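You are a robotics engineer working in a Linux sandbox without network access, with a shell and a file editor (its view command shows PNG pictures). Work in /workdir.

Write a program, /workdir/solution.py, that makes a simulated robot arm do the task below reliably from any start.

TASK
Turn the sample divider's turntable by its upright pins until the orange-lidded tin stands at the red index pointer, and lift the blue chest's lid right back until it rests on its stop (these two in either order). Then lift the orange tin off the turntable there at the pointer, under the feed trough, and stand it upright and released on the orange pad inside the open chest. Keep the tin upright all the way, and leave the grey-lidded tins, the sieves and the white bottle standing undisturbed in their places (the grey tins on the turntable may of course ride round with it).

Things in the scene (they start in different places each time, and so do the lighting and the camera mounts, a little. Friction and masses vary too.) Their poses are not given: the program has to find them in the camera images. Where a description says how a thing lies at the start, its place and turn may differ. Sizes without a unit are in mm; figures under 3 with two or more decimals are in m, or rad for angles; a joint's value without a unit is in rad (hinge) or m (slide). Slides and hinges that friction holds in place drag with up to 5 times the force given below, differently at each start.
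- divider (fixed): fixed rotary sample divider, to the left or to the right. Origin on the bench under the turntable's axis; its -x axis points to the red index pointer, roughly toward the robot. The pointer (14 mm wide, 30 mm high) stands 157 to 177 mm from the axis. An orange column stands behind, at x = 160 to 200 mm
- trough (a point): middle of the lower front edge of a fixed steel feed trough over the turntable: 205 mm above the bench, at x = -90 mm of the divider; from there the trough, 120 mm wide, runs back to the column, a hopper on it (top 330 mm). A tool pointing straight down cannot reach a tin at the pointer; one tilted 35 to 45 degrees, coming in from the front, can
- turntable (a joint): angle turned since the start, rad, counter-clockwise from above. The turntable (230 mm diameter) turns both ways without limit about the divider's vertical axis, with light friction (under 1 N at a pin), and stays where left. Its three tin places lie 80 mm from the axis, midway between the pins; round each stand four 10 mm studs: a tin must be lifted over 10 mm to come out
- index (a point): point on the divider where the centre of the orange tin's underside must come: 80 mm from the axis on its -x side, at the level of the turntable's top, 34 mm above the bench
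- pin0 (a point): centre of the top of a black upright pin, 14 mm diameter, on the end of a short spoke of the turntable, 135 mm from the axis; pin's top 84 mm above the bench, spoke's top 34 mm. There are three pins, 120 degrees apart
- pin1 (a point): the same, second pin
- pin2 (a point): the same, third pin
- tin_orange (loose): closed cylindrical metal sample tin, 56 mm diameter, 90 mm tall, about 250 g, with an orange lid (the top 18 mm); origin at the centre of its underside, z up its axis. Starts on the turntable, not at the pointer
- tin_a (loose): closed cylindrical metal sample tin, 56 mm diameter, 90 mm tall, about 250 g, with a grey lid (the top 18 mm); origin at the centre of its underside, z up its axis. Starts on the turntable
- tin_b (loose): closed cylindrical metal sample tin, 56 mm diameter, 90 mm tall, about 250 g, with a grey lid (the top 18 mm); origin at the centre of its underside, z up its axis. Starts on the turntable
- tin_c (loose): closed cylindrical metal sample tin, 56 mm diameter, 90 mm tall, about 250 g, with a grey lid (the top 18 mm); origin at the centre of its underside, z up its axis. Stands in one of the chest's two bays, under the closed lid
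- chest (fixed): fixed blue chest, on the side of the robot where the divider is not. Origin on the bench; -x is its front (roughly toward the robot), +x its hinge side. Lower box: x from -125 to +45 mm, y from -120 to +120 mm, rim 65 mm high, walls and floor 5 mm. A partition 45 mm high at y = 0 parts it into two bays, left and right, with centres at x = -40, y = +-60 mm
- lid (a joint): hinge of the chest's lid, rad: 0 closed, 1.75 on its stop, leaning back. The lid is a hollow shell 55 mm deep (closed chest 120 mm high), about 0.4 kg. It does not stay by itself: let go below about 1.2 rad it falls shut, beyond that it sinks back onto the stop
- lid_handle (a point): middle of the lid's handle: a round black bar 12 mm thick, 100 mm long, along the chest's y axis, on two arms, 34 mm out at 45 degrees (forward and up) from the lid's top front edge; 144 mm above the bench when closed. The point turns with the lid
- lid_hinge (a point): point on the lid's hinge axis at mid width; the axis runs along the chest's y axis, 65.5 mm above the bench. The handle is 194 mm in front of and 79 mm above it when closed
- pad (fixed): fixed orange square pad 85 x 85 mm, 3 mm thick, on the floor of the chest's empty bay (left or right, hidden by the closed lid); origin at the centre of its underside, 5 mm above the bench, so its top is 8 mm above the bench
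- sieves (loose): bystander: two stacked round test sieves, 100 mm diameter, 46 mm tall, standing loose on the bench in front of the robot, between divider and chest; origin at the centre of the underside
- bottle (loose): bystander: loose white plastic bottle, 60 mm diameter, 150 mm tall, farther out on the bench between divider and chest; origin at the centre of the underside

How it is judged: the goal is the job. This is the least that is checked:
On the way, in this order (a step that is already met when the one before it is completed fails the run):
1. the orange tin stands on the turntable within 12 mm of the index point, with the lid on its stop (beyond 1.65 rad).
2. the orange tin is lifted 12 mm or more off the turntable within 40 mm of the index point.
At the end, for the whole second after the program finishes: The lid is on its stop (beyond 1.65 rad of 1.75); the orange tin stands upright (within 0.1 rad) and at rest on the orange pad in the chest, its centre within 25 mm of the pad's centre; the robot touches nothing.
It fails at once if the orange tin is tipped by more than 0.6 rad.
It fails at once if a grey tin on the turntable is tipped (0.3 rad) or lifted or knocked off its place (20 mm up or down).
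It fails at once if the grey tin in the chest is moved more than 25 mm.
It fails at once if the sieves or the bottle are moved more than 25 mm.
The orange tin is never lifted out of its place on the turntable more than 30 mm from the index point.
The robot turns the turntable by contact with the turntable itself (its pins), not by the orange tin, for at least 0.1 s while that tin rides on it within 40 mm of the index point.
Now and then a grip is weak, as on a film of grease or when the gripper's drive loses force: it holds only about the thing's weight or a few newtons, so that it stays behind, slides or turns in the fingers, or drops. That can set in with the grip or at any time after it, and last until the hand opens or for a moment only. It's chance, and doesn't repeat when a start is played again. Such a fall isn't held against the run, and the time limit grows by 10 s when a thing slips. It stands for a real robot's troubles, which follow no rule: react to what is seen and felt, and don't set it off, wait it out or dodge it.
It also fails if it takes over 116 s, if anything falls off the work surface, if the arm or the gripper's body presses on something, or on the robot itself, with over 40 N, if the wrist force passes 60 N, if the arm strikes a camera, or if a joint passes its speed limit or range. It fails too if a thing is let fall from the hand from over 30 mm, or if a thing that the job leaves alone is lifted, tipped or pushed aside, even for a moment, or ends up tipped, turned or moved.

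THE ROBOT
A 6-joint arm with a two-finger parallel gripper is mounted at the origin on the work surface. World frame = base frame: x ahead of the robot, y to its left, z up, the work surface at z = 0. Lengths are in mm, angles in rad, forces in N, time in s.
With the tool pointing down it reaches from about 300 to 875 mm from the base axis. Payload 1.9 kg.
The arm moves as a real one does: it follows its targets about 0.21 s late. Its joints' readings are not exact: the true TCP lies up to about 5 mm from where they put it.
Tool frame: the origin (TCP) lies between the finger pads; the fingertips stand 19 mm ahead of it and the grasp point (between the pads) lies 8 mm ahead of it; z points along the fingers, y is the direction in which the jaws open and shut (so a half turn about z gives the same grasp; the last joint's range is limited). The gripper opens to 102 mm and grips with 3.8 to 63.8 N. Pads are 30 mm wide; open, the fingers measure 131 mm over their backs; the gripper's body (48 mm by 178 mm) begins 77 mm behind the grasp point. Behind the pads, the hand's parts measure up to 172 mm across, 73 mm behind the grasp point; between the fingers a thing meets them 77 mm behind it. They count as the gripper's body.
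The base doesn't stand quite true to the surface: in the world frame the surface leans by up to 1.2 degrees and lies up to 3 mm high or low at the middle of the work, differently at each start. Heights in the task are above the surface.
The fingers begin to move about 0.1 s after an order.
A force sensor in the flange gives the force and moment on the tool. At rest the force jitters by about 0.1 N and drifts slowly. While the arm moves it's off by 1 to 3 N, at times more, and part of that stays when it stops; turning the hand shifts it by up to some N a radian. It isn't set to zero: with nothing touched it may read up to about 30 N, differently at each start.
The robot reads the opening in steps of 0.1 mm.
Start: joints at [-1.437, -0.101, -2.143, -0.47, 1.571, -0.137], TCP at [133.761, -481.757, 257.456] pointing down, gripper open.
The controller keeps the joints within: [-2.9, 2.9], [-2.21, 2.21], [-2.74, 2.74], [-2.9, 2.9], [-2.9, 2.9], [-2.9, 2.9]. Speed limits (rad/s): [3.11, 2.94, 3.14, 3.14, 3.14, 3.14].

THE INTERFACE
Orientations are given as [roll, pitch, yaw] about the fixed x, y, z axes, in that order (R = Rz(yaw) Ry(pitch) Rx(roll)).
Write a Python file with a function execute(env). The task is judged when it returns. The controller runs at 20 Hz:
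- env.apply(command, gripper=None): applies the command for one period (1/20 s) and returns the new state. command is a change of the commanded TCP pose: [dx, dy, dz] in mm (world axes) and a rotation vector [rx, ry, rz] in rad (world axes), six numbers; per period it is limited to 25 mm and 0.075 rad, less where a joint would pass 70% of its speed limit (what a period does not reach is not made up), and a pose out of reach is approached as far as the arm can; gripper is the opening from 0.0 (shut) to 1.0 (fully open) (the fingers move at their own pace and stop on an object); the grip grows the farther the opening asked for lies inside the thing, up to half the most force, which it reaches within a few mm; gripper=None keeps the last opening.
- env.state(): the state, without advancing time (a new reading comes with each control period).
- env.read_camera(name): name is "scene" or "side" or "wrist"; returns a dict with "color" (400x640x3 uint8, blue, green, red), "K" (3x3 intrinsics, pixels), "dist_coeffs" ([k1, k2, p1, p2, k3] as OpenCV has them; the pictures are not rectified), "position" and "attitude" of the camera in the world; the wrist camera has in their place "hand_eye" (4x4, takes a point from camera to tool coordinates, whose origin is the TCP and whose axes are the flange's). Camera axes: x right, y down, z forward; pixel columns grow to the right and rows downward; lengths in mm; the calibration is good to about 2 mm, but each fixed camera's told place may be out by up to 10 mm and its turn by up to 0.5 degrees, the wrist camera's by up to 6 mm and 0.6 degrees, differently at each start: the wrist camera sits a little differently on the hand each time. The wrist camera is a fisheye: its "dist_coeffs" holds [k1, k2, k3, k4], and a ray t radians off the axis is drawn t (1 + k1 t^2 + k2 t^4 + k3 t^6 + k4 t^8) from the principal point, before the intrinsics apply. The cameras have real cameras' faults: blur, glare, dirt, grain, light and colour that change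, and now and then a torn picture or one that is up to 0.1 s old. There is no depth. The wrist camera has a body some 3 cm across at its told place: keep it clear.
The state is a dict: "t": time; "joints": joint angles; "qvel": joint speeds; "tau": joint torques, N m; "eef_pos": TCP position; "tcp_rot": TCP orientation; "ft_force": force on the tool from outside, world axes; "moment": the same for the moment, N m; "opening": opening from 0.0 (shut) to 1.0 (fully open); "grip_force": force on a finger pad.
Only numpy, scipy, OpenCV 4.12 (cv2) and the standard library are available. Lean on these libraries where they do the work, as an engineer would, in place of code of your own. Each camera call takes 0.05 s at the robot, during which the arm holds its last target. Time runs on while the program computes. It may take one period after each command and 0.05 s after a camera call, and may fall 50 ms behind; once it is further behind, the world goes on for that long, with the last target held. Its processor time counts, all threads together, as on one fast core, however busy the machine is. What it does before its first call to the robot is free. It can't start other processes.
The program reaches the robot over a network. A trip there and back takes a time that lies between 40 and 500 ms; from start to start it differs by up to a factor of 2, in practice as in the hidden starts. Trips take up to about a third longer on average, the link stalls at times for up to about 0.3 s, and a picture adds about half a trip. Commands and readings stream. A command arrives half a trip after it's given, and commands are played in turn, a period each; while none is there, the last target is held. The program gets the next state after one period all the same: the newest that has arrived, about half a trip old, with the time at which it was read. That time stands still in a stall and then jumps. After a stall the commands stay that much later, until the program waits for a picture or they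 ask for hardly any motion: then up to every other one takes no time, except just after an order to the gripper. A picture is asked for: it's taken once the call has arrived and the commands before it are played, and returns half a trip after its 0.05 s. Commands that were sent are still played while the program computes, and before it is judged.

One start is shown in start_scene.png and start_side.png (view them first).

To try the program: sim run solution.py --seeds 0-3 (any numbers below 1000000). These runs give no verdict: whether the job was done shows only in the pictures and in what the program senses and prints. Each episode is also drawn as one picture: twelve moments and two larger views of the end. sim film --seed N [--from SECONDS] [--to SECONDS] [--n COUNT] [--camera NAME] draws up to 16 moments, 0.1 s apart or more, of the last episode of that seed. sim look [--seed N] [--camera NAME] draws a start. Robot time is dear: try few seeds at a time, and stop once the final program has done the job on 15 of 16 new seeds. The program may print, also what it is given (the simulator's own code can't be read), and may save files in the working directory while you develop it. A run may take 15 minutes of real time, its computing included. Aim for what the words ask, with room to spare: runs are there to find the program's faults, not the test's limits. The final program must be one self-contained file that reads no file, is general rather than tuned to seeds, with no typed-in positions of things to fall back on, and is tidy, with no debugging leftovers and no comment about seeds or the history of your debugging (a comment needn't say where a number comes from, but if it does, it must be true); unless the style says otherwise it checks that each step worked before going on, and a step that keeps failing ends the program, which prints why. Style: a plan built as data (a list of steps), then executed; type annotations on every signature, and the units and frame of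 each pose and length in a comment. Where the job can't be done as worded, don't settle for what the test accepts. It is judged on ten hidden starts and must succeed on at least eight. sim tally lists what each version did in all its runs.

View /workdir/start_scene.png

View /workdir/start_side.png

```bash
cd /workdir; ls -la; sim --help; sim run --help; sim look --help; sim film --help; nproc; python3 -V
```

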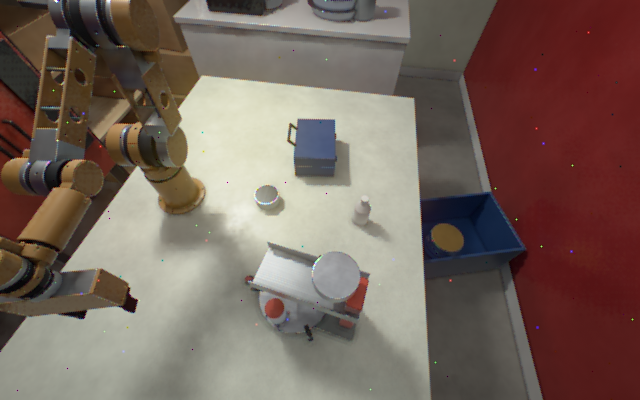

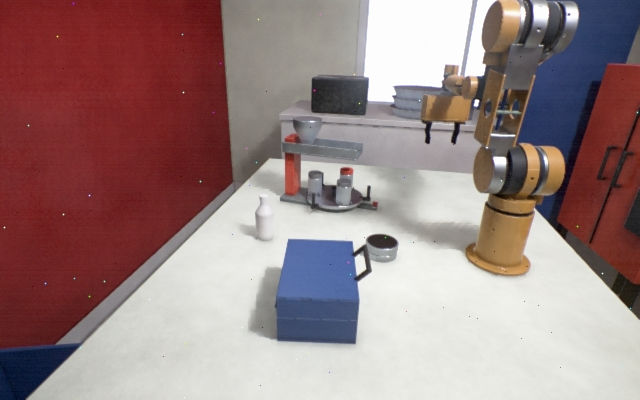

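```text
total 580
drwxr-xr-x  3 agent agent   4096 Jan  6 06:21 .
drwxr-xr-x 23 root  root    4096 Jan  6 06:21 ..
drwxr-xr-x  2 agent agent   4096 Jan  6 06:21 pics
-rw-r--r--  1 agent agent 274421 Jan  1  1970 start_scene.png
-rw-r--r--  1 agent agent 306351 Jan  1  1970 start_side.png
usage: sim [-h] {run,look,film,tally} ...

positional arguments:
  {run,look,film,tally}

options:
  -h, --help            show this help message and exit
usage: sim run [-h] [--seeds SEEDS] [--film] program

positional arguments:
  program

options:
  -h, --help     show this help message and exit
  --seeds SEEDS
  --film
usage: sim look [-h] [--seed SEED] [--camera CAMERA]

options:
  -h, --help       show this help message and exit
  --seed SEED
  --camera CAMERA
usage: sim film [-h] [--seed SEED] [--from START] [--to STOP] [--n N]
                [--camera CAMERA]

options:
  -h, --help       show this help message and exit
  --seed SEED
  --from START
  --to STOP
  --n N
  --camera CAMERA
4
Python 3.13.15
```

```bash
cd /workdir; for s in 0 1 2 3; do sim look --seed $s; done; sim look --seed 0 --camera wrist; ls pics; sim tally
```

```text
picture: /workdir/pics/look_1.png
picture: /workdir/pics/look_2.png
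picture: /workdir/pics/look_3.png
picture: /workdir/pics/look_4.png
picture: /workdir/pics/look_5.png
look_1.png
look_2.png
look_3.png
look_4.png
look_5.png
no runs yet
```

View /workdir/pics/look_1.png

View /workdir/pics/look_2.png

View /workdir/pics/look_3.png

View /workdir/pics/look_5.png

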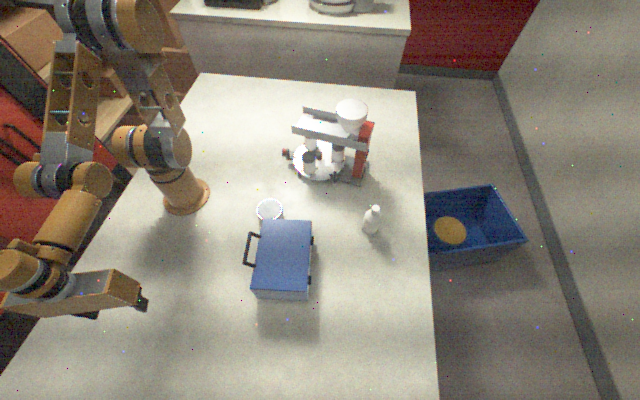

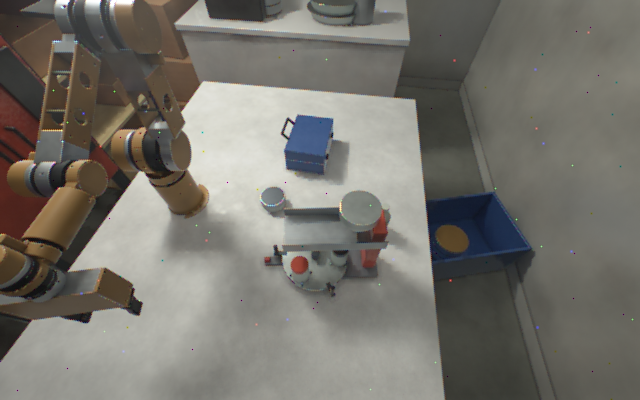

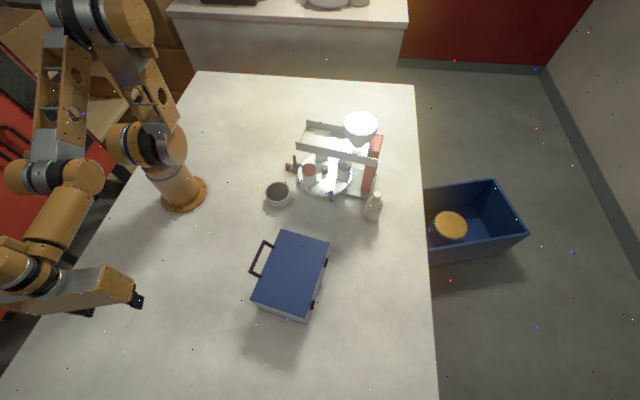

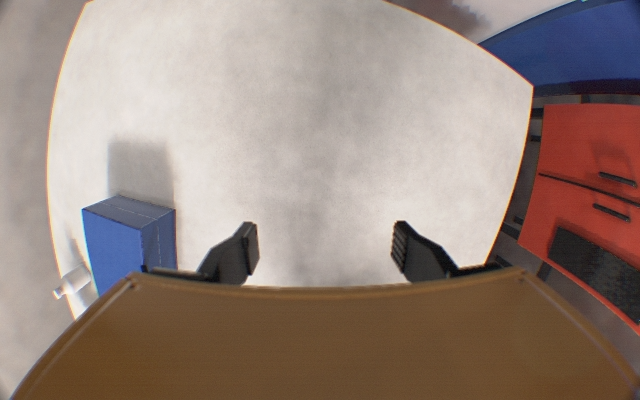

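```bash
mkdir -p /workdir/dev /workdir/data; cd /workdir; cat > dev/probe1.py <<'E'
import numpy as np, pickle, time
from scipy.spatial.transform import Rotation as Rot
def execute(env):
    log=[];pics=[]
    s=env.state(); print(s)
    def pic(n):
        c=env.read_camera(n); pics.append((n,c,env.state())); return c
    for n in ("scene","side","wrist"):
        c=pic(n); print(n,{k:v for k,v in c.items() if k!='color'}, env.state()['t'])
    P=np.array(s['eef_pos']);R=Rot.from_euler('xyz',s['tcp_rot'])
    cur=[P,R]
    def go(p,r,T):
        p0,r0=cur; n=int(T*20); rv=(r*r0.inv()).as_rotvec(); p=np.array(p,float); u0=0
        for i in range(1,n+1):
            u=i/n;u=u*u*(3-2*u)
            st=env.apply(np.r_[(p-p0)*(u-u0),rv*(u-u0)]); log.append((st,p0+(p-p0)*u,(Rot.from_rotvec(rv*u)*r0).as_matrix())); u0=u
        cur[:]=[p,r]
        for i in range(14):
            st=env.apply(np.zeros(6)); log.append((st,p,r.as_matrix()))
        print(st['t'],np.round(st['joints'],3),np.round(st['eef_pos']-p,2),np.round(st['ft_force'],1))
    Z=lambda a:Rot.from_euler('z',a); Y=lambda a:Rot.from_euler('y',a)
    print(R.as_matrix())
    go([330,-350,400],Z(0.5)*R,2.0); pic('wrist')
    go([430,0,400],Z(1.3)*R,2.5); pic('wrist');pic('scene');pic('side')
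    go([350,200,380],Z(1.8)*Z(-1.3)*Y(-0.6)*Z(1.3)*R,2.5); pic('wrist')
    go([350,-200,380],Z(-.5)*Y(-0.6)*Z(1.3)*R,2.5); pic('wrist')
    pickle.dump((log,pics),open('/workdir/data/p1.pkl','wb'))
E
time sim run dev/probe1.py --seeds 0
```

```text
seed 0: ran (16.36 s)
  peaks (forces smoothed over 0.04 s; joint_speed as a share of its limit): {'wrist_N': 0.38, 'joint_speed': 0.24}
  printed:
    {'t': 0.0, 'joints': array([-1.43701827, -0.10129734, -2.14337866, -0.46976494,  1.57079892,
           -0.13705436]), 'qvel': array([ 0.00062031, -0.00037822, -0.00087277, -0.00034373, -0.0010497 ,
           -0.00037097]), 'tau': array([-8.92372591e-02, -1.83064413e+01,  1.93786489e+01, -4.53544896e+00,
            6.33946578e-04,  4.63709742e-03]), 'eef_pos': array([ 133.69379228, -481.32378661,  256.90750067]), 'tcp_rot': array([-3.14138241e+00,  1.50544020e-03, -1.29996375e+00]), 'ft_force': array([  7.01306307,  13.55958716, -22.71744162]), 'moment': array([ 0.4616626 , -0.01767361,  0.13254465]), 'grip_force': 0.0, 'opening': 1.0005492349941154}
    scene {'K': array([[274.59259259,   0.        , 319.5       ],
           [  0.        , 274.59259259, 199.5       ],
           [  0.        ,   0.        ,   1.        ]]), 'dist_coeffs': array([-0.0091,  0.0116,  0.    ,  0.    ,  0.    ]), 'position': array([ 633.30392329, -567.40119261,  949.63319429]), 'attitude': array([-2.54689985e+00,  2.52244549e-03,  1.36257698e-01])} 0.225
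    side {'K': array([[361.63333333,   0.        , 319.85      ],
           [  0.        , 361.21666667, 198.54166667],
           [  0.        ,   0.        ,   1.        ]]), 'dist_coeffs': array([-0.05389,  0.05909, -0.00084,  0.00067, -0.01916]), 'position': array([ 386.59946629, 1000.75813663,  593.37994955]), 'attitude': array([-1.98351795, -0.01914949, -2.9550511 ])} 0.525
    wrist {'K': array([[247.98 ,   0.   , 318.444],
           [  0.   , 248.108, 199.408],
           [  0.   ,   0.   ,   1.   ]]), 'dist_coeffs': array([-0.02317,  0.00144, -0.00121, -0.00016]), 'hand_eye': array([[-3.93591600e-04, -9.68601232e-01, -2.48619182e-01,
             7.26926433e+01],
           [ 9.99999840e-01, -2.80147125e-04, -4.91678416e-04,
            -2.94595964e+00],
           [ 4.06590371e-04, -2.48619336e-01,  9.68601188e-01,
            -1.52492016e+02],
           [ 0.00000000e+00,  0.00000000e+00,  0.00000000e+00,
             1.00000000e+00]])} 0.8083
    [[ 2.67533452e-01 -9.63548552e-01 -2.00172648e-04]
     [-9.63547397e-01 -2.67533444e-01  1.50681224e-03]
     [-1.50543963e-03 -2.10246846e-04 -9.99998845e-01]]
    3.525 [-0.959 -0.266 -1.862 -0.025  1.571 -0.158] [-0.3  -0.68  0.39] [  1.4  13.2 -23.2]
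    7.0167 [-0.162 -0.422 -1.965  0.027  1.571 -0.161] [-0.03 -0.87  0.58] [ -5.5   7.6 -23. ]
    11.1583 [ 0.278 -0.792 -2.62  -0.846  1.695 -0.184] [ 0.18 -0.66  0.74] [ -4.6   3.2 -28.2]
    14.6667 [-0.776 -0.796 -2.618 -0.834  1.726 -0.23 ] [ 0.1  -0.02  0.83] [  0.5  10.5 -28.2]
seed 0 drawn, picture: /workdir/pics/film_1_0.png
1 run

real	0m34.819s
user	0m0.072s
sys	0m0.023s
```

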